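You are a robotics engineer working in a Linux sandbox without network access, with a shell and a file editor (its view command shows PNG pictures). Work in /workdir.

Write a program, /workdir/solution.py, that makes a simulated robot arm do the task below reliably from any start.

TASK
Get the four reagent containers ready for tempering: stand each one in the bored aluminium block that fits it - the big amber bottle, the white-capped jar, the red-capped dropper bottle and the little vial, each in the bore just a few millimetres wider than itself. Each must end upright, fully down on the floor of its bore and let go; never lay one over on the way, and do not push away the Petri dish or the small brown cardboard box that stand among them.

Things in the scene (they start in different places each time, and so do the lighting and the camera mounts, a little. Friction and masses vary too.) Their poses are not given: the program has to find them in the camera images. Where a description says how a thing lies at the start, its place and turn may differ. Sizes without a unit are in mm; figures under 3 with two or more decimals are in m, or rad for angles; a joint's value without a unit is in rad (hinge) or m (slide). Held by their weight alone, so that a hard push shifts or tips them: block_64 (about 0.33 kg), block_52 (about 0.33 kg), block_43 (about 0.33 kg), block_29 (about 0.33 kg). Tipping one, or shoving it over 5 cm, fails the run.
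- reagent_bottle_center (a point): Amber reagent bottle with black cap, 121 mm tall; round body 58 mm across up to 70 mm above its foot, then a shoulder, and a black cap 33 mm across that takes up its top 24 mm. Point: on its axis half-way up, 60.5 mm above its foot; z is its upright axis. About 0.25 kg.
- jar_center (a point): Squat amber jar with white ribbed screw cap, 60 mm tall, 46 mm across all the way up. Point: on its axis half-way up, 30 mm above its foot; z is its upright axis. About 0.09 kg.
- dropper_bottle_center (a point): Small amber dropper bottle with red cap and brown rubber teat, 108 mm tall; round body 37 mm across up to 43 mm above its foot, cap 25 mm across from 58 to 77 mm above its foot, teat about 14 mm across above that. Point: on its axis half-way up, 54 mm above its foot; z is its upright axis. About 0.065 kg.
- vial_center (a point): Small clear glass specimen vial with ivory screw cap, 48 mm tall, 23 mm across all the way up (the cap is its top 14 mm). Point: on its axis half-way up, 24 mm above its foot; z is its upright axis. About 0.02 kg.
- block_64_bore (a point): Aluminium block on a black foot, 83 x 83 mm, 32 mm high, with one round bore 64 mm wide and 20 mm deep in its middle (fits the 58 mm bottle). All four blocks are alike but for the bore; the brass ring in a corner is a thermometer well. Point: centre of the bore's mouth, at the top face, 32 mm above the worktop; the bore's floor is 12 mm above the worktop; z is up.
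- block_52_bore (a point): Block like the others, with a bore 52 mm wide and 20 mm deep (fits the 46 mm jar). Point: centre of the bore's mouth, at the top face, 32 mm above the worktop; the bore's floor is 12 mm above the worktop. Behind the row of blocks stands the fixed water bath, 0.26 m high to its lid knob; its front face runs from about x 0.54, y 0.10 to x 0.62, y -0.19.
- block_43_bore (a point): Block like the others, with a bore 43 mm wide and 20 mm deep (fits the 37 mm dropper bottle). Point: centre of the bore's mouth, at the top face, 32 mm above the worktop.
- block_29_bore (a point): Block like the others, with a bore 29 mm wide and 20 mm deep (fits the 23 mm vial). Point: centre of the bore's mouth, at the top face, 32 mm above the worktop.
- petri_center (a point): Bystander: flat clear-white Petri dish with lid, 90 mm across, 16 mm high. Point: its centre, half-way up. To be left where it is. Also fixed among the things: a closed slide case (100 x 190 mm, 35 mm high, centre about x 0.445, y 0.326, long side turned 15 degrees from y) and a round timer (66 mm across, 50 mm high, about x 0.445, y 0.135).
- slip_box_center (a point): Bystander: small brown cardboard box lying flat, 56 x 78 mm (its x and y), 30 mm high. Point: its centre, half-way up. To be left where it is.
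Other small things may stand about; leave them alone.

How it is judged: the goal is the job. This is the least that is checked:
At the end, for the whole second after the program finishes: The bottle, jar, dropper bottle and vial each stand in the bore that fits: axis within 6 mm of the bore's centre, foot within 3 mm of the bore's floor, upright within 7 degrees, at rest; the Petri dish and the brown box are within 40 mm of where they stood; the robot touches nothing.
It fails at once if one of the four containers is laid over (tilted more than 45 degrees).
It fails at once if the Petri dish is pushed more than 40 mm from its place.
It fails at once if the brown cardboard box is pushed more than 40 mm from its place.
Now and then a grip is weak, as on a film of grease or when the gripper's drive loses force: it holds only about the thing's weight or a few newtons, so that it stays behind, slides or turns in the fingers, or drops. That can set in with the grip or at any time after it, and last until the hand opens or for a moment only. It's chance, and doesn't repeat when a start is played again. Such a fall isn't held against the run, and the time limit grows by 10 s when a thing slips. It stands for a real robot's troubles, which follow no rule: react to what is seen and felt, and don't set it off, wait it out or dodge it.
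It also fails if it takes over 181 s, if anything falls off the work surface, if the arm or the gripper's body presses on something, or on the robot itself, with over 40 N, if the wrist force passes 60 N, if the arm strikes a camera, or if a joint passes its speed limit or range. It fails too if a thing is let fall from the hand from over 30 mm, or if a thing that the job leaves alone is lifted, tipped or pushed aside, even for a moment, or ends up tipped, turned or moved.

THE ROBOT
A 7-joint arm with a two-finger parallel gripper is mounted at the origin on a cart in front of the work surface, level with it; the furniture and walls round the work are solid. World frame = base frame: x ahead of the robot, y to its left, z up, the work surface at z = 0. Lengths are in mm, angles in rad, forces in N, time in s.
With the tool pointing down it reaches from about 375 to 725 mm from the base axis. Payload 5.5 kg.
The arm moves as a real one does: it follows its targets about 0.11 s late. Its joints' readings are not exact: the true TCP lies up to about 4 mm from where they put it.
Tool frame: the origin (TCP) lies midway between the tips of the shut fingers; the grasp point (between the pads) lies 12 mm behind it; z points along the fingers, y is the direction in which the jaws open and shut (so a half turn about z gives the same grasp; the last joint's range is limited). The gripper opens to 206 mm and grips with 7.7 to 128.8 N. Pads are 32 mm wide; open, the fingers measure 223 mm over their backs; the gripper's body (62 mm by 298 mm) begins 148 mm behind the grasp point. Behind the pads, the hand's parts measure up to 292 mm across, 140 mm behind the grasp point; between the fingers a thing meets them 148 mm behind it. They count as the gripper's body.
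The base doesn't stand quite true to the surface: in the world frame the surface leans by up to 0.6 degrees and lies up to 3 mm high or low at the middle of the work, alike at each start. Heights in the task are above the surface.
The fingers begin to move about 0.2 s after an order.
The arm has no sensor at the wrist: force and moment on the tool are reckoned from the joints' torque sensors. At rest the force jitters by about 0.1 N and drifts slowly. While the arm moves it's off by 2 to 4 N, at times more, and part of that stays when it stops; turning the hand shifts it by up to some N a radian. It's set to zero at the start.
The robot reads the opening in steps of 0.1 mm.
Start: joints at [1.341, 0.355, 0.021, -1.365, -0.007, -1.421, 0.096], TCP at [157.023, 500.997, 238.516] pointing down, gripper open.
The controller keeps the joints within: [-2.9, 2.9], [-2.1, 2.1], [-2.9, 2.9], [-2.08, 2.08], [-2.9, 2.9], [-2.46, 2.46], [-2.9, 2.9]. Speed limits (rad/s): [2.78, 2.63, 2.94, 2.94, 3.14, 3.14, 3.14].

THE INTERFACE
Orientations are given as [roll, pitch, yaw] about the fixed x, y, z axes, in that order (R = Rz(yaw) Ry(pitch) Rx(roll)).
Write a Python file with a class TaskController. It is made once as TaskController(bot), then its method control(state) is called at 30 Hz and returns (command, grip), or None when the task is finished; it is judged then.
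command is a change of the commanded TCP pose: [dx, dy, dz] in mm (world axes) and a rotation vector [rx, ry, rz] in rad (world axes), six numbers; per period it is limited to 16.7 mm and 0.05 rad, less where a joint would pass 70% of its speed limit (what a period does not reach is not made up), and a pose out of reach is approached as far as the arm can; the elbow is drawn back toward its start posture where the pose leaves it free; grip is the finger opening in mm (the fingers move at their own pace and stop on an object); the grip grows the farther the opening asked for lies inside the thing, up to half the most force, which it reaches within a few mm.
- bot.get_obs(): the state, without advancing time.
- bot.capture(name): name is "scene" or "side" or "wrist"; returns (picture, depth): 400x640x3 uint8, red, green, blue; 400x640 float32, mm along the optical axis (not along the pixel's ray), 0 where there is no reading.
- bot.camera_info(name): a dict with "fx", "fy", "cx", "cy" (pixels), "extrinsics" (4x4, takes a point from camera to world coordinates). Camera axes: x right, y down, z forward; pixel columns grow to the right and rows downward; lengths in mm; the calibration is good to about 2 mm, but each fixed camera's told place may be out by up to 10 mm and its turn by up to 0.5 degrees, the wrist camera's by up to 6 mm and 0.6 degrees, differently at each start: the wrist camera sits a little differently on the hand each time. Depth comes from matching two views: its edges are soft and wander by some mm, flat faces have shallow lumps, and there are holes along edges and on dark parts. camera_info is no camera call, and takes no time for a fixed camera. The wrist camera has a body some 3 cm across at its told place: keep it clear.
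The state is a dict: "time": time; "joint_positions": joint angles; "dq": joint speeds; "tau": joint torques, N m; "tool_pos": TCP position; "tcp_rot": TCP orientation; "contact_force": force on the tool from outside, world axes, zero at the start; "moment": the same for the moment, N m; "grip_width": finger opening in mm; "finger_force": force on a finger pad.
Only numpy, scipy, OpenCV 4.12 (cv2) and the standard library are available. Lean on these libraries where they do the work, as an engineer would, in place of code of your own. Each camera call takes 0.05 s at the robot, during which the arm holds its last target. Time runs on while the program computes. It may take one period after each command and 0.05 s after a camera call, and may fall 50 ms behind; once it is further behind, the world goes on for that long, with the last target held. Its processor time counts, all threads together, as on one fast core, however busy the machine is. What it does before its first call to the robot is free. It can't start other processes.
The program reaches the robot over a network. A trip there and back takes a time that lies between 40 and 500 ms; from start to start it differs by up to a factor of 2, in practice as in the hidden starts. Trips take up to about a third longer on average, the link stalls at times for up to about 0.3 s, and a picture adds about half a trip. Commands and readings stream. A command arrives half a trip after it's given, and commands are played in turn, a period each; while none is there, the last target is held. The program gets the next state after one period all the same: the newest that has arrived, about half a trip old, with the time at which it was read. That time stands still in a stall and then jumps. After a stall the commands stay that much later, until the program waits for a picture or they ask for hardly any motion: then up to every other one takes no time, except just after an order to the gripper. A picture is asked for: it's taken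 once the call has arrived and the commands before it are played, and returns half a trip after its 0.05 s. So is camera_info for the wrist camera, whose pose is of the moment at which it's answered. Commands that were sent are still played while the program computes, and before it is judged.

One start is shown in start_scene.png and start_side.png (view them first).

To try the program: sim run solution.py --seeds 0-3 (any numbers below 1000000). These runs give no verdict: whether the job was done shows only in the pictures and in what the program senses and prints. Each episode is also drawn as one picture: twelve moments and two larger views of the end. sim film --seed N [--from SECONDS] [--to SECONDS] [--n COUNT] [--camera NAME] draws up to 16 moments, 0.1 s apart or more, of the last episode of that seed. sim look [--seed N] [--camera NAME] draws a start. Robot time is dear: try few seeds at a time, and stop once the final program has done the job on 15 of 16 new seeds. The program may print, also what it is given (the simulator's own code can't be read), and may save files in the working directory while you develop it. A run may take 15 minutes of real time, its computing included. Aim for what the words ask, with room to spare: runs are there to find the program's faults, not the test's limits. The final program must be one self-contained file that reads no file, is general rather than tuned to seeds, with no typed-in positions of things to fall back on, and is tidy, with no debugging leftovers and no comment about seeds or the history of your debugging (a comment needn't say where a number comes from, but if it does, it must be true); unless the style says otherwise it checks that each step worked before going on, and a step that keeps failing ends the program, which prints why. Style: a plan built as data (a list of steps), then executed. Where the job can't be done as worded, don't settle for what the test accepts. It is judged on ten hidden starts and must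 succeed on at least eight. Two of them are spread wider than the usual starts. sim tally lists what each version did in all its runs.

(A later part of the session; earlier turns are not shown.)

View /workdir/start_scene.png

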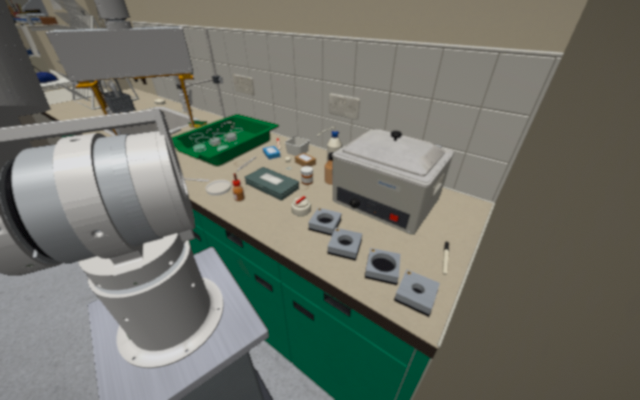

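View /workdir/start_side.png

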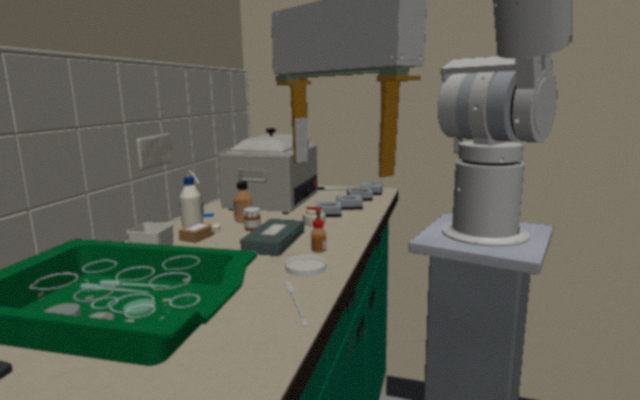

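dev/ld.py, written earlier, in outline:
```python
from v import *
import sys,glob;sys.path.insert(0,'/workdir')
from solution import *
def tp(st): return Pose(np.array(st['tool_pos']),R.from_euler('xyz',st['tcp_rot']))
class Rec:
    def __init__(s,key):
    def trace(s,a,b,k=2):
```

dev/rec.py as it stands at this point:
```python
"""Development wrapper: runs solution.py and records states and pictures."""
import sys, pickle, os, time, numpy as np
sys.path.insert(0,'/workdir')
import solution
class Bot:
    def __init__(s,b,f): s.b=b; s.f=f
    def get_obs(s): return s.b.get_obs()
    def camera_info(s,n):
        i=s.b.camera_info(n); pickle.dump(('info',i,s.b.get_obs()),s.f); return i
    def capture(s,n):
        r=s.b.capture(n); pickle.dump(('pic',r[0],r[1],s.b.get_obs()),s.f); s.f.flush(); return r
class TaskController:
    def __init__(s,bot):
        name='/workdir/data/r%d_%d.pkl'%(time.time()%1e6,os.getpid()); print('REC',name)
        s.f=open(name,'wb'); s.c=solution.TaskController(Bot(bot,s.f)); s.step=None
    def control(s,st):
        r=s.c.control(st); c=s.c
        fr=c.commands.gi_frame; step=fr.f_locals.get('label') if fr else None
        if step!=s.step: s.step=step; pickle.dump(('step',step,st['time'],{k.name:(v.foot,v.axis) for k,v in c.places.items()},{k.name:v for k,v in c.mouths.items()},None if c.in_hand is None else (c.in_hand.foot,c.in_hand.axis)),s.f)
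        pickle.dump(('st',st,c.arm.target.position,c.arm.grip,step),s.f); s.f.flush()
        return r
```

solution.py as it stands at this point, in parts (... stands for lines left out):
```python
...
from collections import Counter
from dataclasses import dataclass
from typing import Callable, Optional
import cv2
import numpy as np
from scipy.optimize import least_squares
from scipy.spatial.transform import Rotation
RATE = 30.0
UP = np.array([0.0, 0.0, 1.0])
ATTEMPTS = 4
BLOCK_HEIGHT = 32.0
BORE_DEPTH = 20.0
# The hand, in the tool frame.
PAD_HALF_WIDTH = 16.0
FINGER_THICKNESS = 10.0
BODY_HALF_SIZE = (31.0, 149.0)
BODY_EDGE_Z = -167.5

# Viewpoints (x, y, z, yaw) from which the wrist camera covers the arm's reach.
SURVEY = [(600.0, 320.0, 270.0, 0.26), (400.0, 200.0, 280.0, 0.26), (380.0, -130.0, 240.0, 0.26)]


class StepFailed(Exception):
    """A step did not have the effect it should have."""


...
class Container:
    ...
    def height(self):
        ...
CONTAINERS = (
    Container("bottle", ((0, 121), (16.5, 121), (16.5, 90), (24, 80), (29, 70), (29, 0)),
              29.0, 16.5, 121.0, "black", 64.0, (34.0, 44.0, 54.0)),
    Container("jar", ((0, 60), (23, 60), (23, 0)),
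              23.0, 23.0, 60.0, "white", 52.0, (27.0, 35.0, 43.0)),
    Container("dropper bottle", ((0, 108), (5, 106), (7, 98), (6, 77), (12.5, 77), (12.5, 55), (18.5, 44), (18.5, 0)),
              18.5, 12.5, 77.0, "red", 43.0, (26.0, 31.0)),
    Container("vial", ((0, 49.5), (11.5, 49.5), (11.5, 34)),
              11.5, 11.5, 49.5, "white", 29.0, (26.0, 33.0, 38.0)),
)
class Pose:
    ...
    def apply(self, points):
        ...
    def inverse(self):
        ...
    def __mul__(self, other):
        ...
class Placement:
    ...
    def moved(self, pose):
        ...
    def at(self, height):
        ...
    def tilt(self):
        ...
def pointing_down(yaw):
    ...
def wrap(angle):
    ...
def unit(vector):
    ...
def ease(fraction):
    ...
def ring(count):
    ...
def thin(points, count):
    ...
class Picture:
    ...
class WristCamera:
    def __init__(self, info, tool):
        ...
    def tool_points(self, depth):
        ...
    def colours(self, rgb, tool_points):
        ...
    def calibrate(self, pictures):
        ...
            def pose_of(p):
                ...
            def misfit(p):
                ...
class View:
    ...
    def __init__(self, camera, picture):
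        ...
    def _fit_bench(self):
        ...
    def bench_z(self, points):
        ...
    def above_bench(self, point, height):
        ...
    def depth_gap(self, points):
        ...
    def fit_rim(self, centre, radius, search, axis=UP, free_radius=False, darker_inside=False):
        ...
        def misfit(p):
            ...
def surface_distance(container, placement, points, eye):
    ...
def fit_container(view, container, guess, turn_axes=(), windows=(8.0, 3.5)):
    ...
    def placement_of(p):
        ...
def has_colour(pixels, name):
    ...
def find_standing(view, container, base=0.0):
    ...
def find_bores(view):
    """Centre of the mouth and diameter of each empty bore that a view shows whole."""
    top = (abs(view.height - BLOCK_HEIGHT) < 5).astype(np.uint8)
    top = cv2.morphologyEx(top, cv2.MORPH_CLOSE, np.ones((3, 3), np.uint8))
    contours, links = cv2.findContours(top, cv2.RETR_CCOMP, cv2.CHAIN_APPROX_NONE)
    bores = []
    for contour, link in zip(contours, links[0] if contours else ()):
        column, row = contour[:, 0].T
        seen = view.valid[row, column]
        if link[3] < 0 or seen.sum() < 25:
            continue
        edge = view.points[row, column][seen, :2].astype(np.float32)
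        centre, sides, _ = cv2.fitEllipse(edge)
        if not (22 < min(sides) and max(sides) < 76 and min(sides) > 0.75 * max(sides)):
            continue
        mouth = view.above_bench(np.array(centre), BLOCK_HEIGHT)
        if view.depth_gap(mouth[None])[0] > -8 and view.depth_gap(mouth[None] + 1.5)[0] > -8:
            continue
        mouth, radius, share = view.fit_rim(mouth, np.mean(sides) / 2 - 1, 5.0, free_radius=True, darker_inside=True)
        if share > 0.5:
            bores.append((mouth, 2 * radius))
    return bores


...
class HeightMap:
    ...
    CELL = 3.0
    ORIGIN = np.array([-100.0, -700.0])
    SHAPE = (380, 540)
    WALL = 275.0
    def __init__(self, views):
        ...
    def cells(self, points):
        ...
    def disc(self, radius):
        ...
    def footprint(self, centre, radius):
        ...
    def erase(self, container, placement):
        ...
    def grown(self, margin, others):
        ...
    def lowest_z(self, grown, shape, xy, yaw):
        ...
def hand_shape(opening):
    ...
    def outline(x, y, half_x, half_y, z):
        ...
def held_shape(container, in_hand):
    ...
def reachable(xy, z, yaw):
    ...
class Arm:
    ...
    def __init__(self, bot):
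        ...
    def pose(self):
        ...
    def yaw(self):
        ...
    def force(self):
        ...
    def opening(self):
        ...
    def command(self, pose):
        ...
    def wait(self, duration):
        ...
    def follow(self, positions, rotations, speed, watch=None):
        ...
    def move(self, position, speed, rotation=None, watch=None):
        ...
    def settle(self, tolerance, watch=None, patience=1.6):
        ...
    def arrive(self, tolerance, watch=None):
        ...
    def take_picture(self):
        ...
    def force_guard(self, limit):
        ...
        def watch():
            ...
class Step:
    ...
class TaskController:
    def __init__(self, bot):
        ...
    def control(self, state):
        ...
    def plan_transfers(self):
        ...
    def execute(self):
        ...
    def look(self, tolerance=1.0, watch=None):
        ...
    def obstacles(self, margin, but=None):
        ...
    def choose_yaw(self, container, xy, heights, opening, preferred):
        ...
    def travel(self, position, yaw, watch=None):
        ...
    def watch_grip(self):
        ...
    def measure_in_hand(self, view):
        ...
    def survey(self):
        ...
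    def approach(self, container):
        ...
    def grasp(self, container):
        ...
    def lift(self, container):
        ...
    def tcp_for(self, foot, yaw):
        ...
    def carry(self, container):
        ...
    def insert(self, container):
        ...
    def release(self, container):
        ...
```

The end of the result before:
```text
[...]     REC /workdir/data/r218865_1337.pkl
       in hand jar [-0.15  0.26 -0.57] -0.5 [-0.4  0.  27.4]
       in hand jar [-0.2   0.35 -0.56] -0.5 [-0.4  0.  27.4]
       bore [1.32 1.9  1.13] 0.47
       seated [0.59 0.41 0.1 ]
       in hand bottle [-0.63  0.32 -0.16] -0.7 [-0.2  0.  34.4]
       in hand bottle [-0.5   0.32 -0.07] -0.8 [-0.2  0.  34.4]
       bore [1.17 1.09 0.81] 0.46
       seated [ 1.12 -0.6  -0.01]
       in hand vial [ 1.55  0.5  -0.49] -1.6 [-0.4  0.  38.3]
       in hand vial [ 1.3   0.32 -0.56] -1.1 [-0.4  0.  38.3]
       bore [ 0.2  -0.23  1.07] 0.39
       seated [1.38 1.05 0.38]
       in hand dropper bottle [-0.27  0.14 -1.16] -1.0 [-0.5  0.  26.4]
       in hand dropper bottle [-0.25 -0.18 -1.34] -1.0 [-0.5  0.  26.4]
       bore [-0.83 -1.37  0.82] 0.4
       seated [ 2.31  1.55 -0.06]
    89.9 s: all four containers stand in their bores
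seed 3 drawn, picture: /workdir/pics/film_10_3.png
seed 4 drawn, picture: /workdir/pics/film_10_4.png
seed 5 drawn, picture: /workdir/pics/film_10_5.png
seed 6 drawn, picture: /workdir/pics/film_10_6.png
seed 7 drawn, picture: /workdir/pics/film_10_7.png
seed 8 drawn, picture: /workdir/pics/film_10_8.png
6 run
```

```bash
cd /workdir; cat > dev/t3.py <<'E'
from ld import *
import os
for f in sorted(glob.glob('data/r*.pkl')):
    r=Rec(os.path.basename(f)[:-4]);print(f,r.cal)
    F=np.array([np.linalg.norm(s[0]['contact_force']) for s in r.st]);k=F.argmax();print('  peak',F[k].round(1),r.st[k][0]['time'],r.st[k][3],r.st[k][0]['contact_force'])
    for c in CONTAINERS:
        a=np.array([(s[0]['finger_force'],s[0]['grip_width']) for s in r.st if s[3] in ('lift '+c.name,'carry '+c.name,'insert '+c.name)])
        if len(a):print('  ',c.name,a.min(0),a.max(0), r.steps[1][2][c.name][0].round(), r.steps[1][3][c.name].round())
ims=[]
for k in('1300','1329'):
    r=Rec(k)
    for p in r.pics[1:4]:
        v=View(r.cam,p);print(k,[(round(s,1)) for m,s in find_bores(v)],[(c.name,q.foot.round()) for c in CONTAINERS for q in find_standing(v,c)])
    ims.append(np.hstack([p.rgb[:300,:,::-1] for p in r.pics[1:4]]))
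cv2.imwrite('pics/a.png',np.vstack(ims))
r=Rec('1296');t={s[0]:s[1] for s in r.steps};r.trace(t['insert dropper bottle']+1,t['approach bottle']-1,3)
E
python3 dev/t3.py
```

View /workdir/pics/a.png

```text
data/r218676_1206.pkl (array([2.976, 3.899, 0.69 ]), array([0.119, 0.184, 0.167]))
  peak 5.7 58.2667 carry jar [ 2.129  5.19  -1.116]
   bottle [64.366 57.994] [64.371 57.994] [560. 343.  -1.] [ 426. -291.   25.]
   jar [17.623 45.689] [17.628 45.689] [529. 462.  -1.] [480. -99.  28.]
   dropper bottle [64.393 36.059] [64.402 36.059] [654. 210.  -3.] [466.   1.  29.]
   vial [64.387 22.577] [64.391 22.577] [344. 241.  -1.] [ 417. -190.   26.]
data/r218676_1207.pkl (array([ 5.37 , -1.307, -1.338]), array([ 0.189,  0.057, -0.226]))
  peak 6.5 19.3083 carry jar [-1.029  6.334 -1.146]
   bottle [64.394 57.031] [64.399 57.031] [650. 212.  -4.] [ 445. -194.   25.]
   jar [64.393 45.582] [64.398 45.582] [539. 359.  -3.] [ 454. -295.   24.]
   dropper bottle [64.396 36.273] [64.402 36.273] [431. 467.  -4.] [458.  17.  27.]
   vial [64.387 22.577] [64.392 22.577] [325. 368.  -2.] [451. -86.  26.]
data/r218831_1296.pkl (array([ 0.452, -0.668,  2.655]), array([-0.049,  0.188,  0.084]))
  peak 14.3 69.4417 release vial [-1.355 -1.702 14.091]
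   bottle [64.397 57.245] [64.402 57.245] [599. 251.  -3.] [ 432. -214.   25.]
   jar [64.387 46.01 ] [64.393 46.01 ] [598. 395.  -1.] [472.  28.  29.]
   dropper bottle [64.391 36.273] [64.398 36.273] [318. 365.  -3.] [ 433. -311.   24.]
   vial [64.397 22.577] [64.412 22.577] [485. 486.  -1.] [472. -75.  27.]
data/r218832_1297.pkl (array([-1.006, -1.369, -3.971]), array([-0.282,  0.098,  0.282]))
  peak 11.5 52.5417 release dropper bottle [-1.088  1.163 11.375]
   bottle [64.398 57.994] [64.401 57.994] [610. 235.   0.] [ 471. -296.   28.]
   jar [64.392 45.903] [64.398 45.903] [296. 308.  -0.] [457. -78.  29.]
   dropper bottle [64.394 36.166] [64.413 36.166] [521. 439.  -1.] [ 448. -185.   29.]
   vial [64.395 22.47 ] [64.4  22.47] [425. 466.  -1.] [455.  20.  30.]
data/r218832_1299.pkl (array([ 0.992, -3.943,  4.238]), array([-0.538,  0.221,  0.19 ]))
  peak 7.1 9.3833 approach dropper bottle [ 1.553 -6.916  0.477]
   bottle [64.374 57.673] [64.387 57.673] [576. 379.  -1.] [474.  13.  29.]
   jar [64.397 45.796] [64.402 45.796] [603. 189.  -2.] [ 467. -190.   28.]
   dropper bottle [64.385 36.166] [64.393 36.166] [375. 193.  -3.] [ 466. -290.   27.]
   vial [64.391 22.577] [64.395 22.577] [539. 461.  -0.] [462. -91.  28.]
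data/r218832_1300.pkl (array([-3.241, -4.264, -1.654]), array([-0.467, -0.093, -0.228]))
  peak 5.8 4.425 survey [ 5.777 -0.136  0.775]
data/r218849_1329.pkl (array([0.45, 2.62, 1.26]), array([0.349, 0.325, 0.502]))
  peak 3.8 4.45 survey [ 3.815  0.005 -0.415]
data/r218865_1337.pkl (array([2.413, 0.905, 0.59 ]), array([-0.018,  0.164, -0.248]))
  peak 8.6 40.2667 lift bottle [-1.301 -0.192  8.449]
   bottle [64.378 57.994] [64.386 57.994] [520. 425.  -4.] [ 413. -208.   25.]
   jar [64.395 45.689] [64.399 45.689] [303. 311.  -4.] [ 478. -306.   25.]
   dropper bottle [64.395 36.38 ] [64.403 36.38 ] [630. 227.  -2.] [441.  27.  27.]
   vial [64.384 22.256] [64.388 22.256] [555. 310.  -2.] [ 428. -104.   26.]
1300 [] [('bottle', array([564., 350.,  -1.])), ('vial', array([611., 271.,  -1.]))]
1300 [np.float64(62.3), np.float64(50.3), np.float64(27.2), np.float64(41.4)] [('bottle', array([565., 349.,  -4.])), ('jar', array([490., 484.,  -4.]))]
1300 [np.float64(63.3), np.float64(50.9), np.float64(27.8), np.float64(41.8)] []
1329 [] [('bottle', array([651., 259.,  -2.])), ('jar', array([548., 416.,   1.]))]
1329 [np.float64(50.1), np.float64(27.7), np.float64(41.3), np.float64(62.0)] [('bottle', array([650., 260.,  -4.])), ('jar', array([548., 415.,  -2.])), ('vial', array([579., 192.,  -5.]))]
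1329 [np.float64(50.2), np.float64(42.1), np.float64(28.0), np.float64(62.6)] []
24.26 [ 433.8 -311.6   57.9] [ 0.2 -1.2  7.6] [-0.4  0.7 -0.8] g 16.5 36.3 64.4 insert dropper bottle
24.36 [ 433.8 -311.6   57.6] [ 0.5 -1.4  4.4] [-0.6  0.7 -0.7] g 16.5 36.3 64.4 insert dropper bottle
24.46 [ 433.8 -311.6   57.6] [-0.4 -0.3  1.4] [-0.4  0.1 -1.3] g 16.5 36.3 64.4 insert dropper bottle
24.56 [ 433.8 -311.6   57.6] [-0.6  0.3  0.2] [-0.2 -0.  -1.3] g 16.5 36.3 64.4 insert dropper bottle
24.66 [ 433.8 -311.6   57.6] [-0.3  0.4  0.2] [-0.2 -0.1 -1. ] g 16.5 36.3 64.4 insert dropper bottle
24.75 [ 433.8 -311.6   57.6] [-0.2  0.5  0.2] [-0.3 -0.3 -1.1] g 16.5 36.3 64.4 insert dropper bottle
24.86 [ 433.8 -311.6   57.3] [-0.1  0.6  0.5] [-0.3 -0.3 -1.3] g 16.5 36.3 64.4 insert dropper bottle
24.96 [ 433.8 -311.6   56.3] [-0.2  0.6  1.6] [-0.3 -0.3 -1.1] g 16.5 36.3 64.4 insert dropper bottle
25.06 [ 433.8 -311.6   54.5] [-0.1  0.5  3.4] [-0.4  0.1 -1.1] g 16.5 36.3 64.4 insert dropper bottle
25.16 [ 433.8 -311.6   52.4] [0.4 0.2 5.3] [-0.8  0.1 -1. ] g 16.5 36.3 64.4 insert dropper bottle
25.26 [ 433.8 -311.6   50.5] [ 1.2 -0.2  6.3] [-0.5  0.2 -1.1] g 16.5 36.3 64.4 insert dropper bottle
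25.36 [ 433.8 -311.6   49.2] [ 1.1 -0.2  5.4] [-0.1 -0.2 -0.9] g 16.5 36.3 64.4 insert dropper bottle
25.46 [ 433.8 -311.6   48.7] [0.3 0.3 3.3] [-0.3  0.  -1.1] g 16.5 36.3 64.4 insert dropper bottle
25.56 [ 433.8 -311.6   48.6] [-0.1  0.6  1.4] [-0.3 -0.  -1.5] g 16.5 36.3 64.4 insert dropper bottle
25.66 [ 433.8 -311.6   48.6] [-0.1  0.5  0.4] [-0.4 -0.1 -1.3] g 16.5 36.3 64.4 insert dropper bottle
25.76 [ 433.8 -311.6   48.6] [0.  0.4 0.3] [-0.4 -0.3 -0.9] g 16.5 36.3 64.4 insert dropper bottle
25.86 [ 433.8 -311.6   48.5] [-0.   0.5  0.4] [-0.3 -0.3 -1.1] g 16.5 36.3 64.4 insert dropper bottle
25.96 [ 433.8 -311.6   47.7] [-0.   0.5  1.3] [-0.4 -0.4 -1.2] g 16.5 36.3 64.4 insert dropper bottle
26.06 [ 433.8 -311.6   45.9] [-0.1  0.5  3.1] [-0.4 -0.4 -1.3] g 16.5 36.3 64.4 insert dropper bottle
26.16 [ 433.8 -311.6   43.3] [0.2 0.3 5.5] [-0.4 -0.  -1. ] g 16.5 36.3 64.4 insert dropper bottle
26.26 [ 433.8 -311.6   40.4] [ 0.9 -0.1  7.5] [-0.7 -0.  -1.1] g 16.5 36.3 64.4 insert dropper bottle
26.36 [ 433.8 -311.6   37.5] [ 0.8 -0.   8.1] [-0.5  0.1 -0.9] g 16.5 36.3 64.4 insert dropper bottle
26.46 [ 433.8 -311.6   35.2] [0.3 0.3 7.3] [-0.3  0.2 -0.9] g 16.5 36.3 64.4 insert dropper bottle
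26.56 [ 433.8 -311.6   33.7] [-0.1  0.5  5.5] [-0.1  0.  -1.3] g 16.5 36.3 64.4 insert dropper bottle
26.66 [ 433.8 -311.6   33.2] [-0.1  0.5  3.3] [ 0.1 -0.  -1.1] g 16.5 36.3 64.4 insert dropper bottle
26.76 [ 433.8 -311.6   33.1] [-0.1  0.5  1.4] [-0.  -0.4 -1.5] g 16.5 36.3 64.4 insert dropper bottle
26.86 [ 433.8 -311.6   33.1] [-0.1  0.5  0.5] [-0.2 -0.6 -1.3] g 16.5 36.3 64.4 insert dropper bottle
26.96 [ 433.8 -311.6   33.1] [0.1 0.4 0.3] [-0.  -0.6 -1.1] g 16.5 36.3 64.4 insert dropper bottle
27.06 [ 433.8 -311.6   33.1] [0.  0.4 0.4] [-0.  -0.6 -1.2] g 53.0 36.3 64.4 release dropper bottle
27.16 [ 433.8 -311.6   33.1] [0.  0.5 0.4] [-0.1 -0.7 -1.2] g 53.0 36.3 64.4 release dropper bottle
27.26 [ 433.8 -311.6   33.1] [-0.   0.5  0.4] [-0.1 -0.7 -1.2] g 53.0 36.3 64.4 release dropper bottle
27.36 [ 433.8 -311.6   33.1] [-0.1  0.5  0.4] [-0.2 -0.8 -0.5] g 53.0 40.4 0.0 release dropper bottle
27.46 [ 433.8 -311.6   33.2] [-0.1  0.5  0.4] [-0.2 -0.7 -0.7] g 53.0 51.4 0.0 release dropper bottle
27.56 [ 433.8 -311.6   34.2] [-0.1  0.5 -0.6] [-0.2 -0.6 -0.8] g 53.0 52.8 0.0 release dropper bottle
27.65 [ 433.8 -311.6   38.1] [-0.1  0.5 -4.5] [-0.2 -0.8 -0.5] g 53.0 53.0 0.0 release dropper bottle
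27.76 [ 433.8 -311.7   45.6] [ -0.2   0.6 -12.2] [ 0.1 -1.  -0.7] g 53.0 53.0 0.0 release dropper bottle
27.86 [ 433.8 -311.7   56.8] [ -0.4   0.7 -23.3] [ 0.9 -1.7 -1.2] g 53.0 53.0 0.0 release dropper bottle
27.96 [ 433.8 -311.7   70.7] [ -2.7   2.3 -34.3] [-0.7 -1.1 -3.3] g 53.0 53.0 0.0 release dropper bottle
28.06 [ 433.8 -311.8   86.2] [ -2.2   2.3 -39.7] [-1.7 -0.5 -4. ] g 53.0 53.0 0.0 release dropper bottle
```

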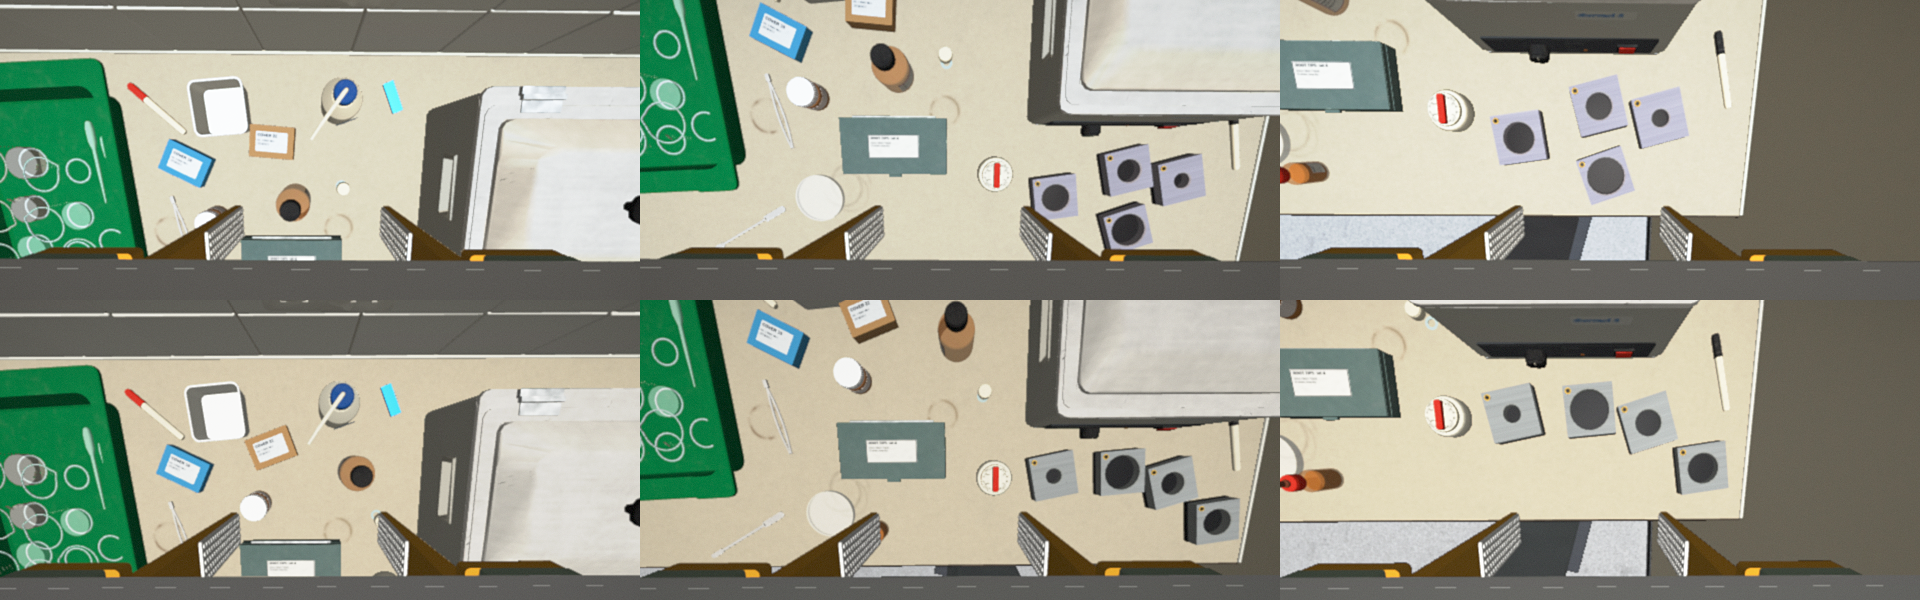

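```bash
cd /workdir; python3 - <<'E'
s=open('solution.py').read()
s=s.replace("[(600.0, 320.0, 270.0, 0.26), (400.0, 200.0, 280.0, 0.26), (380.0, -130.0, 240.0, 0.26)]","[(550.0, 320.0, 270.0, 0.26), (280.0, 260.0, 270.0, 0.26), (330.0, -110.0, 250.0, 0.26), (500.0, -120.0, 295.0, 0.26)]")
open('solution.py','w').write(s)
E
sed -i 's/s.pics\[:4\]/s.pics[:5]/' dev/ld.py
cat > dev/drop.py <<'E'
import sys; sys.path[:0]=['/workdir','/workdir/dev']
import rec, solution, numpy as np
from solution import *
class T(solution.TaskController):
    def plan_transfers(s):
        s.plan+=[Step('touch',s.touch)]
        for c in CONTAINERS[::-1]:
            s.plan+=[Step('approach',s.approach,c),Step('grasp',s.grasp,c),Step('lift',s.lift,c),Step('drop',s.drop,c)]
        yield from ()
    def touch(s):
        a=s.arm;a.grip=20
        yield from s.travel(np.array([380.,150,30]),.26)
        v=yield from s.look(); b=v.bench_z(a.target.position)
        yield from a.move(np.array([380,150,b+4]),30); yield from a.settle(1)
        f=a.force[2]
        for k in range(9):
            yield from a.move(a.target.position-[0,0,.7],10); yield from a.wait(.3)
            print('touch',round(a.target.position[2]-b,2),round(a.pose.position[2]-b,2),round(a.force[2]-f,1))
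            if a.force[2]-f>14:break
    def drop(s,c):
        a=s.arm;m=s.mouths[c];y0={'vial':230,'dropper bottle':270,'jar':60,'bottle':200}[c.name]
        for cmd in s.travel(s.tcp_for(m+20*UP,.3),.3):
            if a.target.position[1]<y0: a.grip=2*c.radius+6
            yield cmd
            if a.opening>2*c.radius+3:break
        s.held=None
        yield from a.wait(.4); a.take_picture()
        yield from a.move(a.target.position+[0,0,150],150)
        yield from s.look(2); yield from a.wait(1); a.take_picture()
solution.TaskController=T
TaskController=rec.TaskController
E
sim run dev/drop.py --seeds 2
```

```text
seed 2: ran (13.57 s, 0.53 s of it while the program computed)
  peaks (forces smoothed over 0.04 s; joint_speed as a share of its limit): {'wrist_N': 2.71, 'joint_speed': 0.37}
  printed:
    REC /workdir/data/r219171_1437.pkl
    9.3 s: step 'survey' failed: the jar or its bore is not in sight
seed 2 drawn, picture: /workdir/pics/film_11_2.png
1 run
```

```bash
cd /workdir; cat > dev/t4.py <<'E'
from ld import *
r=Rec(sys.argv[1]);print(r.cal)
for p in r.pics[0:5]:
    v=View(r.cam,p);print([(round(float(s),1)) for m,s in find_bores(v)],[(c.name,q.foot.round()) for c in CONTAINERS for q in find_standing(v,c)])
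r.sheet(range(1,5),crop=False,n=2)
E
python3 dev/t4.py 1437
```

View /workdir/pics/a.png

```text
(array([ 5.4  , -1.494, -1.225]), array([ 0.116,  0.036, -0.213]))
[] [('jar', array([542., 356.,  -3.])), ('dropper bottle', array([432., 467.,  -3.]))]
[] [('bottle', array([652., 212.,  -5.])), ('jar', array([540., 359.,  -4.]))]
[62.6, 28.1, 42.3] [('jar', array([540., 358.,  -5.])), ('dropper bottle', array([431., 469.,  -4.])), ('vial', array([325., 366.,  -4.]))]
[63.3, 28.7, 43.4] [('vial', array([326., 371.,  -2.]))]
[62.7, 28.1, 42.8] [('bottle', array([654., 217.,  -2.])), ('jar', array([543., 362.,  -1.])), ('vial', array([326., 372.,  -2.]))]
```

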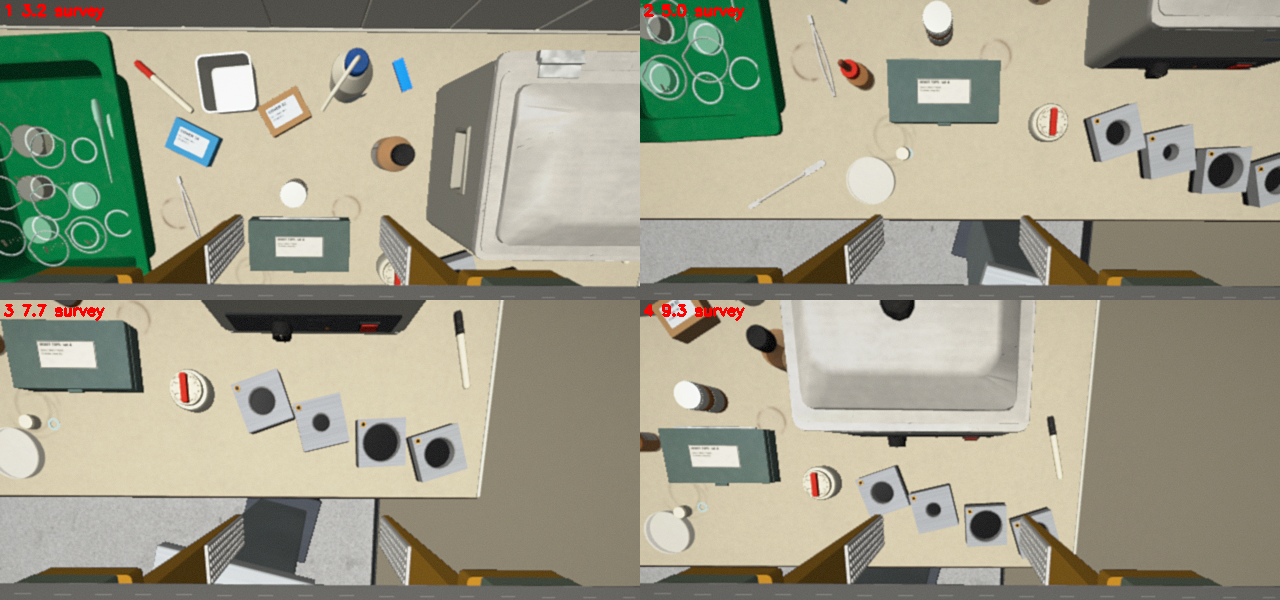

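```bash
cd /workdir; cat > dev/t5.py <<'E'
from ld import *
r=Rec('1437');view=View(r.cam,r.pics[3])
top = (abs(view.height - BLOCK_HEIGHT) < 5).astype(np.uint8)
top = cv2.morphologyEx(top, cv2.MORPH_CLOSE, np.ones((3, 3), np.uint8))
contours, links = cv2.findContours(top, cv2.RETR_CCOMP, cv2.CHAIN_APPROX_NONE)
for contour, link in zip(contours, links[0]):
    column,row=contour[:,0].T;seen=view.valid[row,column]
    if link[3]<0 or seen.sum()<25:continue
    c,sides,_=cv2.fitEllipse(view.points[row, column][seen, :2].astype(np.float32));m=view.above_bench(np.array(c),32)
    print(c,sides,view.depth_gap(m[None]),view.fit_rim(m,np.mean(sides)/2-1,5.,free_radius=True,darker_inside=True))
cv2.imwrite('pics/a.png',cv2.resize(np.vstack([view.rgb[50:200,220:480,::-1],np.dstack([top[50:200,220:480]*255]*3)]),None,fx=4,fy=4))
E
python3 dev/t5.py
```

View /workdir/pics/a.png

```text
(454.21282958984375, -295.8211669921875) (54.212135314941406, 55.41536331176758) [1000.] (array([ 454.841, -295.898,   24.392]), np.float64(25.735060108608593), np.float64(0.8888888888888888))
(445.26605224609375, -195.13890075683594) (65.08597564697266, 67.84944915771484) [-21.374] (array([ 445.666, -194.991,   25.185]), np.float64(31.659742722725976), np.float64(0.7916666666666666))
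(450.9896545410156, -87.38792419433594) (30.523237228393555, 30.738771438598633) [-20.452] (array([450.311, -86.753,  26.029]), np.float64(14.346105542413296), np.float64(0.8611111111111112))
(457.76263427734375, 15.864047050476074) (43.78753662109375, 47.11753845214844) [-19.311] (array([457.739,  16.02 ,  26.838]), np.float64(21.6875557087849), np.float64(0.8333333333333334))
```

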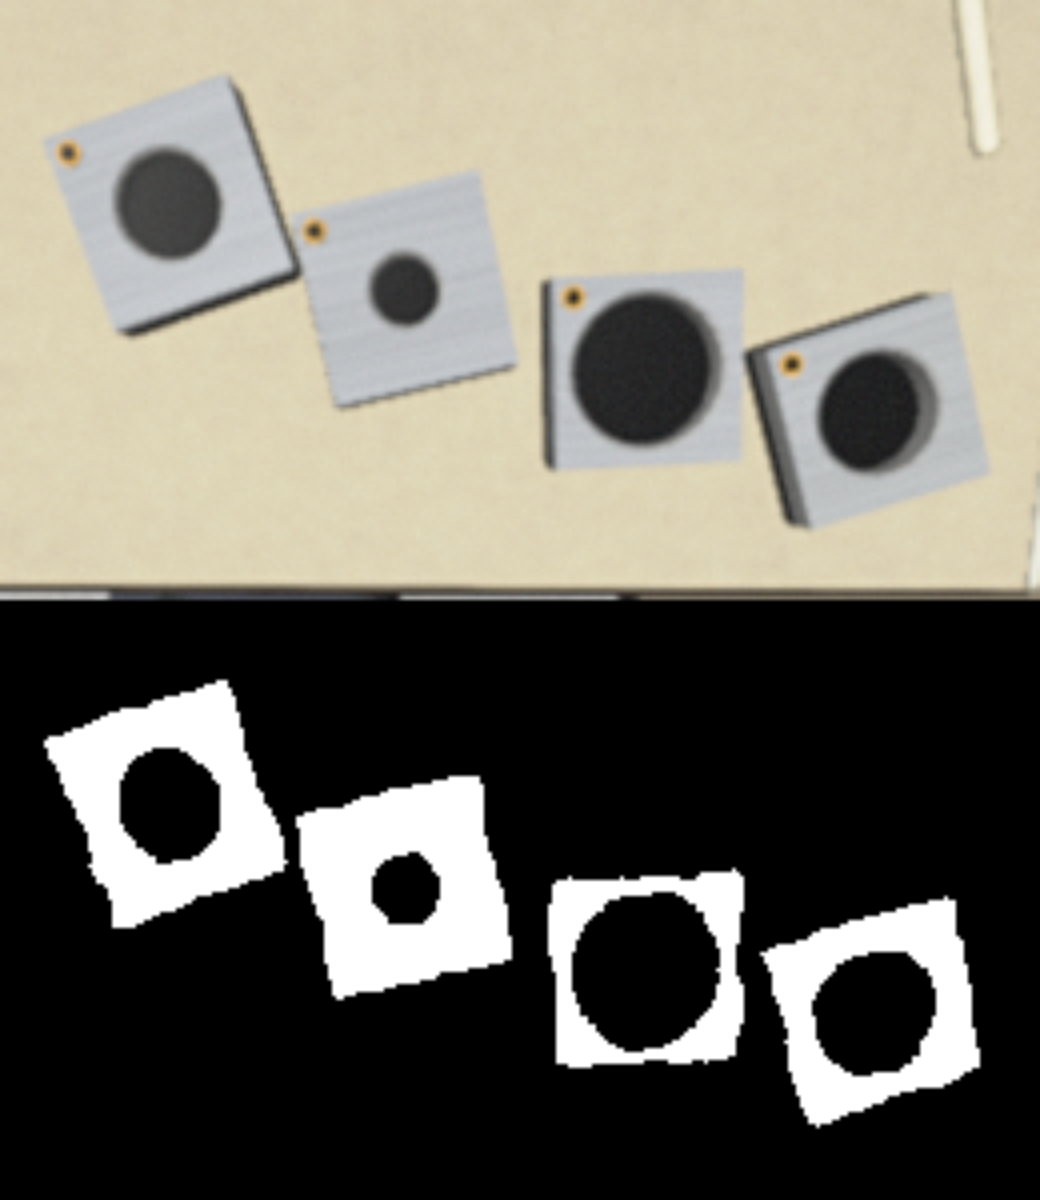

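```bash
cd /workdir; python3 - <<'E'
s=open('solution.py').read()
s=s.replace("top = (abs(view.height - BLOCK_HEIGHT) < 5).astype(np.uint8)","top = ((view.height > BLOCK_HEIGHT - 9) & (view.height < BLOCK_HEIGHT + 5)).astype(np.uint8)")
s=s.replace("""        if view.depth_gap(mouth[None])[0] > -8 and view.depth_gap(mouth[None] + 1.5)[0] > -8:
            continue
        mouth, radius, share = view.fit_rim(mouth, np.mean(sides) / 2 - 1, 5.0,""","""        inside = cv2.drawContours(np.zeros_like(top), [contour], 0, 1, -1) > 0
        if np.percentile(view.height[inside], 70) > BLOCK_HEIGHT:
            continue
        mouth, radius, share = view.fit_rim(mouth, np.mean(sides) / 2, 5.0,""")
open('solution.py','w').write(s)
E
cat > dev/t6.py <<'E'
from ld import *
import os
for f in sorted(glob.glob('data/r*.pkl')):
    r=Rec(os.path.basename(f)[:-4]);g=np.concatenate([p.rgb[:260].mean(2).ravel() for p in r.pics[1:4]]);h=np.concatenate([(p.depth[:260]==0).ravel() for p in r.pics[1:4]])
    caps=[]
    for p in r.pics[1:4]:
        v=View(r.cam,p);print('  ',sorted(round(float(s),1) for m,s in find_bores(v)),end='')
        for q in find_standing(v,CONTAINERS[0]):
            k=np.linalg.norm(v.points-q.at(121),axis=2)<12;caps.append(round(v.rgb[k].mean()))
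    print(f,np.array([h[(g>=a)&(g<a+8)].mean() if ((g>=a)&(g<a+8)).any() else -1 for a in range(8,64,8)]).round(2),caps)
E
python3 dev/t6.py; sim run dev/drop.py --seeds 2
```

```text
   []   [28.9, 43.0, 51.5, 63.2]   [28.7, 42.8, 51.4, 63.7]data/r218676_1206.pkl [-1.    0.    0.02  0.02  0.01  0.02  0.02] [60, 71]
   []   [28.3, 42.2, 51.5, 62.9]   [28.7, 43.4, 51.3, 63.2]data/r218676_1207.pkl [0.24 0.07 0.12 0.05 0.02 0.04 0.02] [45, 43]
   []   [28.6, 41.7, 51.8, 63.0]   [30.3, 42.6, 52.2, 64.4]data/r218831_1296.pkl [0.11 0.04 0.03 0.03 0.01 0.02 0.03] [52, 49]
   []   [27.9, 41.3, 50.5, 62.2]   [27.9, 41.9, 50.6, 62.3]data/r218832_1297.pkl [0.   0.02 0.03 0.04 0.01 0.01 0.01] [64, 59]
   []   [28.0, 41.4, 50.8, 62.4]   [27.9, 41.7, 50.8, 62.9]data/r218832_1299.pkl [0.04 0.02 0.06 0.03 0.01 0.01 0.02] [45, 42]
   []   [27.4, 41.6, 50.3, 62.7]   [27.8, 42.0, 50.8, 63.1]data/r218832_1300.pkl [0.14 0.03 0.06 0.03 0.02 0.02 0.05] [51, 49]
   []   [27.7, 41.4, 50.0, 62.3]   [28.0, 42.0, 50.4, 62.7]data/r218849_1329.pkl [0.12 0.02 0.04 0.04 0.01 0.02 0.02] [47, 43]
   []   [28.2, 41.9, 50.6, 62.6]   [28.6, 42.2, 50.7, 63.2]data/r218865_1337.pkl [0.24 0.04 0.05 0.04 0.01 0.03 0.04] [46]
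   []   [28.3, 42.1, 62.6]   [28.7, 43.3, 51.3, 63.5]data/r219171_1437.pkl [0.16 0.08 0.12 0.05 0.02 0.05 0.02] [46]
seed 2: ran (77.35 s, 1.2 s of it while the program computed)
  peaks (forces smoothed over 0.04 s; joint_speed as a share of its limit): {'wrist_N': 38.55, 'joint_speed': 0.37}
  printed:
    REC /workdir/data/r219237_1539.pkl
    touch 3.3 3.35 -0.4
    touch 2.6 2.97 -0.1
    touch 1.9 2.25 -0.0
    touch 1.2 1.64 -0.4
    touch 0.5 1.0 7.3
    touch -0.2 0.88 36.9
       in hand vial [-0.21  0.34 -0.6 ] -0.3 [-0.8  0.  26.4]
       in hand dropper bottle [-2.09 -0.23 -0.93] -2.0 [-0.5  0.  31.4]
       in hand jar [-0.29 -0.83 -1.37] -0.8 [-0.4  0.  27.3]
       in hand bottle [-2.14 -0.18 -1.16] -1.8 [-0.4  0.  34.4]
    76.0 s: all four containers stand in their bores
seed 2 drawn, picture: /workdir/pics/film_12_2.png
1 run
```

```bash
cd /workdir; cat > dev/t7.py <<'E'
from ld import *
r=Rec('1539');ks=[k for k in range(len(r.pics)) if r.pst[k][1] and r.pst[k][1][0].startswith('drop')];print(ks)
rows=[]
for a in range(0,len(ks),3):
    v=View(r.cam,r.pics[ks[a+2]]);h=cv2.applyColorMap(np.clip(v.height*3+20,0,255).astype(np.uint8),cv2.COLORMAP_TURBO);h[~v.solid]=0
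    rows.append(np.hstack([cv2.resize(x[90:290,180:440],None,fx=1.9,fy=1.9,interpolation=cv2.INTER_CUBIC) for x in [r.pics[k].rgb[...,::-1] for k in ks[a:a+3]]+[h]]))
cv2.imwrite('pics/a.png',np.vstack(rows))
E
python3 dev/t7.py
```

View /workdir/pics/a.png

```text
[8, 9, 10, 13, 14, 15, 18, 19, 20, 23, 24, 25]
```

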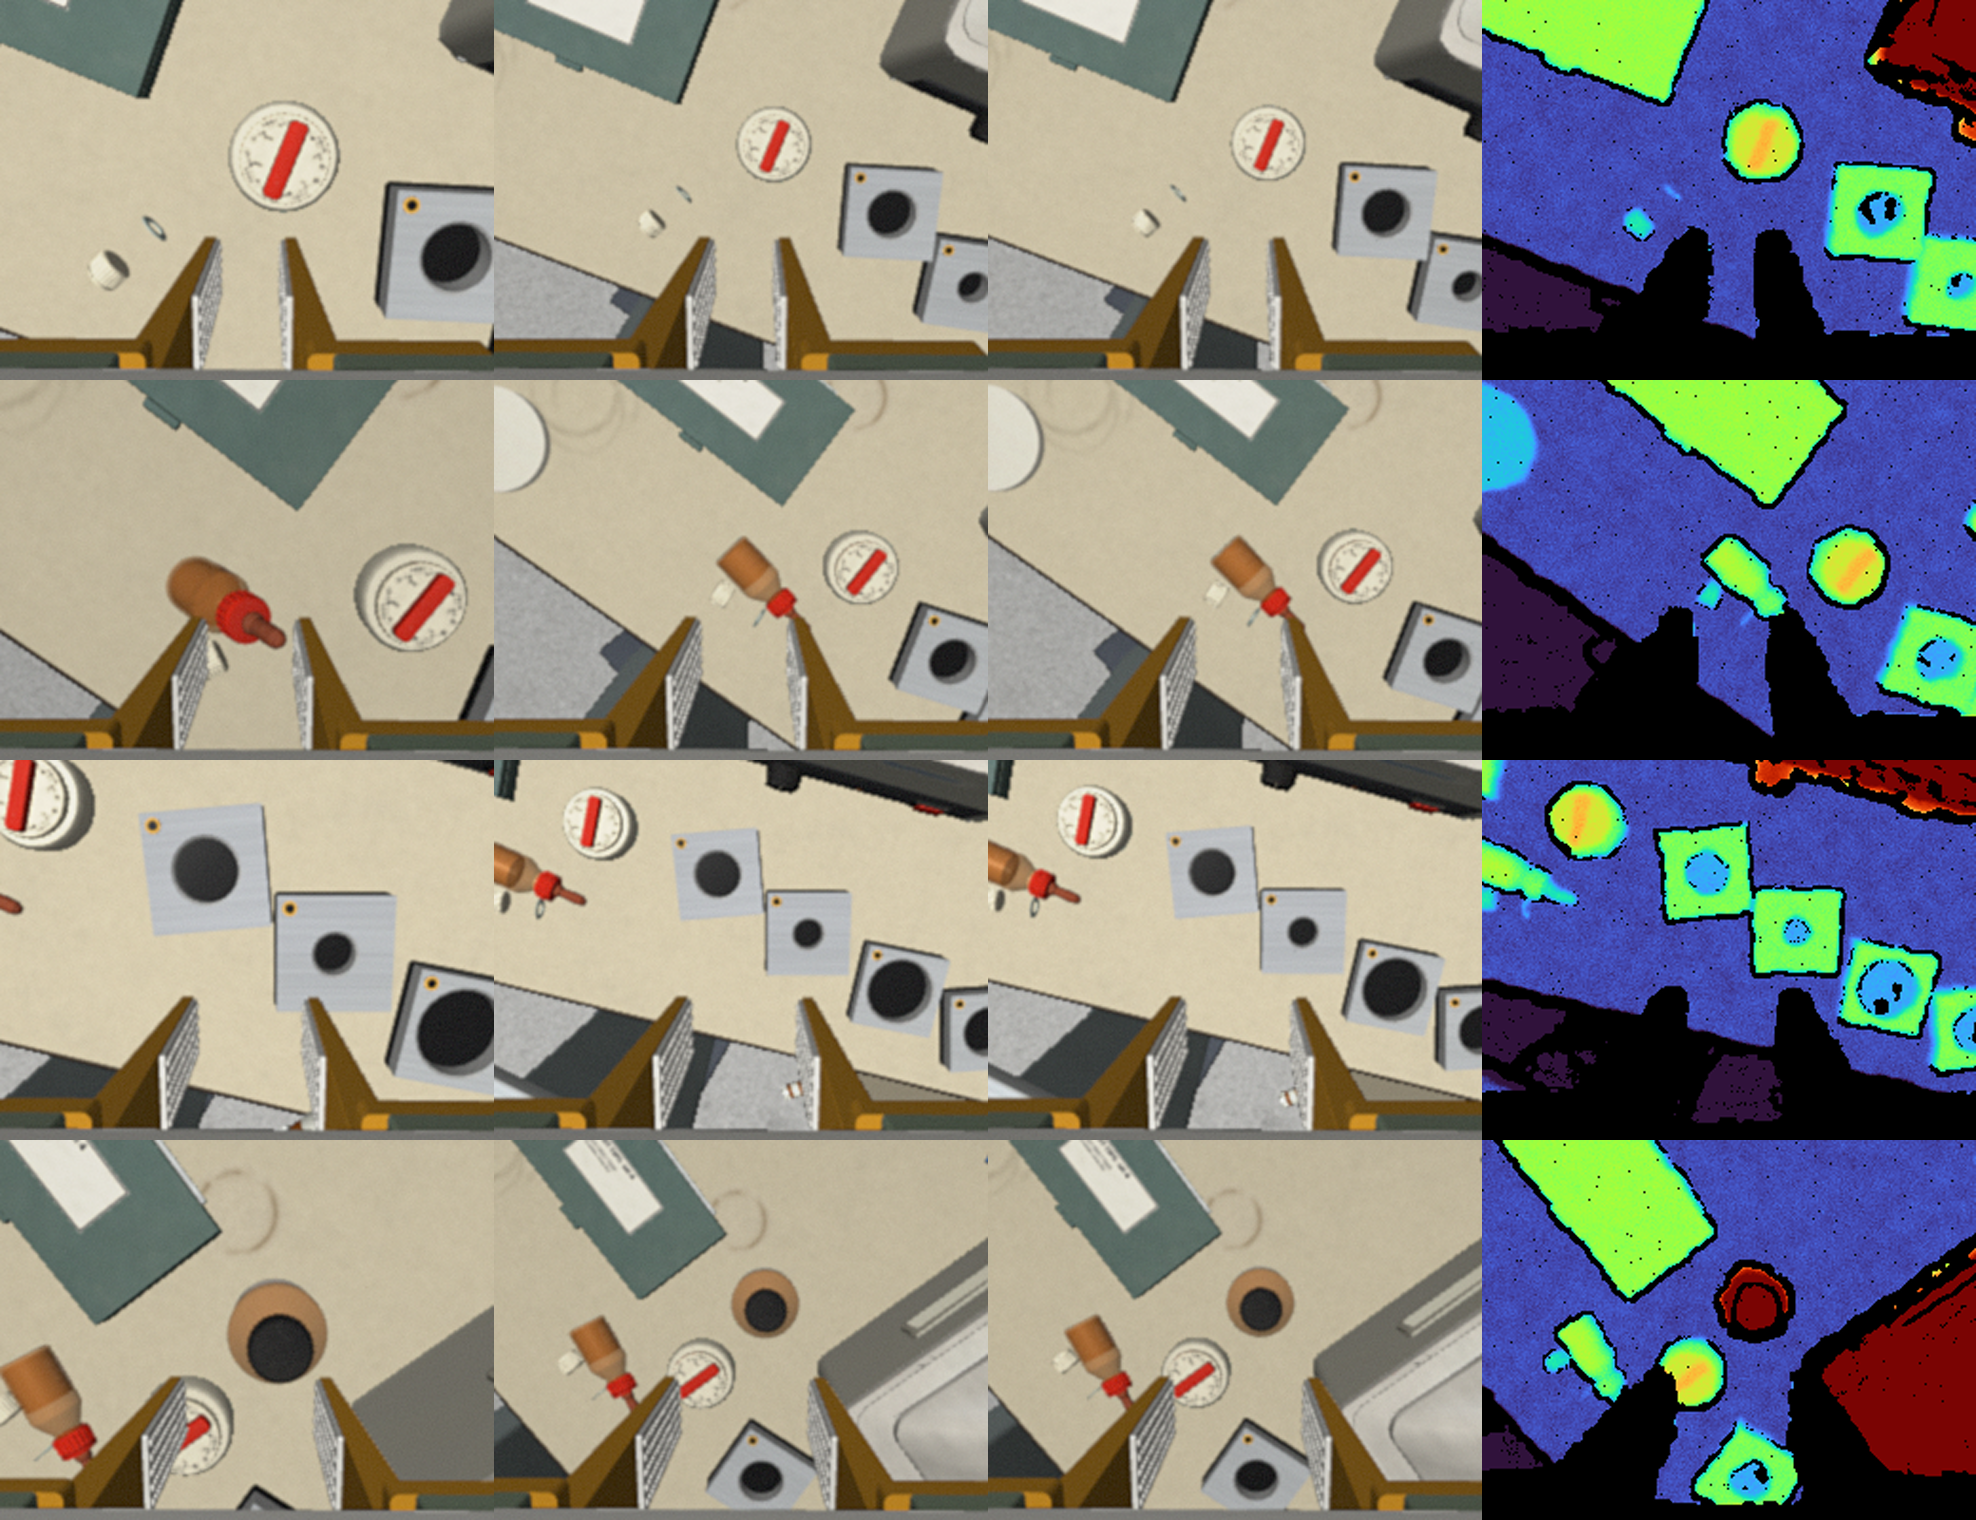

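```bash
cd /workdir; cat > dev/grip.py <<'E'
import sys; sys.path[:0]=['/workdir','/workdir/dev']
import rec, solution, numpy as np
from solution import *
class T(solution.TaskController):
    def plan_transfers(s):
        for c in (CONTAINERS[3],CONTAINERS[0]):
            s.plan+=[Step('approach',s.approach,c),Step('grasp',s.grasp,c),Step('test',s.test,c)]
        yield from ()
    def test(s,c):
        a=s.arm;w=a.opening
        for d in (4,3,2,1.5,1,.5,.2,0,.7):
            a.grip=w-d; yield from a.wait(.7); print('d',d,w,a.opening,round(a.state['finger_force'],1))
        f=a.force[2]
        for k in range(6):
            yield from a.move(a.target.position-[0,0,.6],10); yield from a.wait(.4)
            print('push',round(a.pose.position[2]-a.target.position[2],2),round(a.force[2]-f,1))
            if a.force[2]-f>35:break
        a.grip=w+20;yield from a.wait(.6);s.held=None
        yield from a.move(a.target.position+[0,0,130],100)
solution.TaskController=T
TaskController=rec.TaskController
E
sim run dev/grip.py --seeds 5
```

```text
seed 5: ran (53.58 s, 0.68 s of it while the program computed)
  peaks (forces smoothed over 0.04 s; joint_speed as a share of its limit): {'wrist_N': 47.37, 'joint_speed': 0.41}
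  printed:
    REC /workdir/data/r219492_1603.pkl
    d 4 22.576999999999998 22.576999999999998 64.4
    d 3 22.576999999999998 22.576999999999998 64.4
    d 2 22.576999999999998 22.576999999999998 64.4
    d 1.5 22.576999999999998 22.576999999999998 64.4
    d 1 22.576999999999998 22.791 50.3
    d 0.5 22.576999999999998 22.898 36.0
    d 0.2 22.576999999999998 23.005000000000003 28.0
    d 0 22.576999999999998 23.112000000000002 23.1
    d 0.7 22.576999999999998 22.791 41.6
    push 0.85 3.6
    push 1.37 15.6
    push 1.94 21.3
    push 2.49 27.8
    push 3.06 33.8
    push 3.62 39.4
    d 4 57.138 57.138 64.4
    d 3 57.138 57.138 64.4
    d 2 57.138 57.031 64.4
    d 1.5 57.138 57.031 61.2
    d 1 57.138 57.138 43.8
    d 0.5 57.138 57.245 26.4
    d 0.2 57.138 57.352 16.0
    d 0 57.138 57.352 9.1
    d 0.7 57.138 57.245 33.4
    push 1.06 6.9
    push 1.63 13.7
    push 2.21 20.7
    push 2.77 27.7
    push 3.35 34.7
    push 3.87 41.8
    52.1 s: all four containers stand in their bores
seed 5 drawn, picture: /workdir/pics/film_13_5.png
1 run
```

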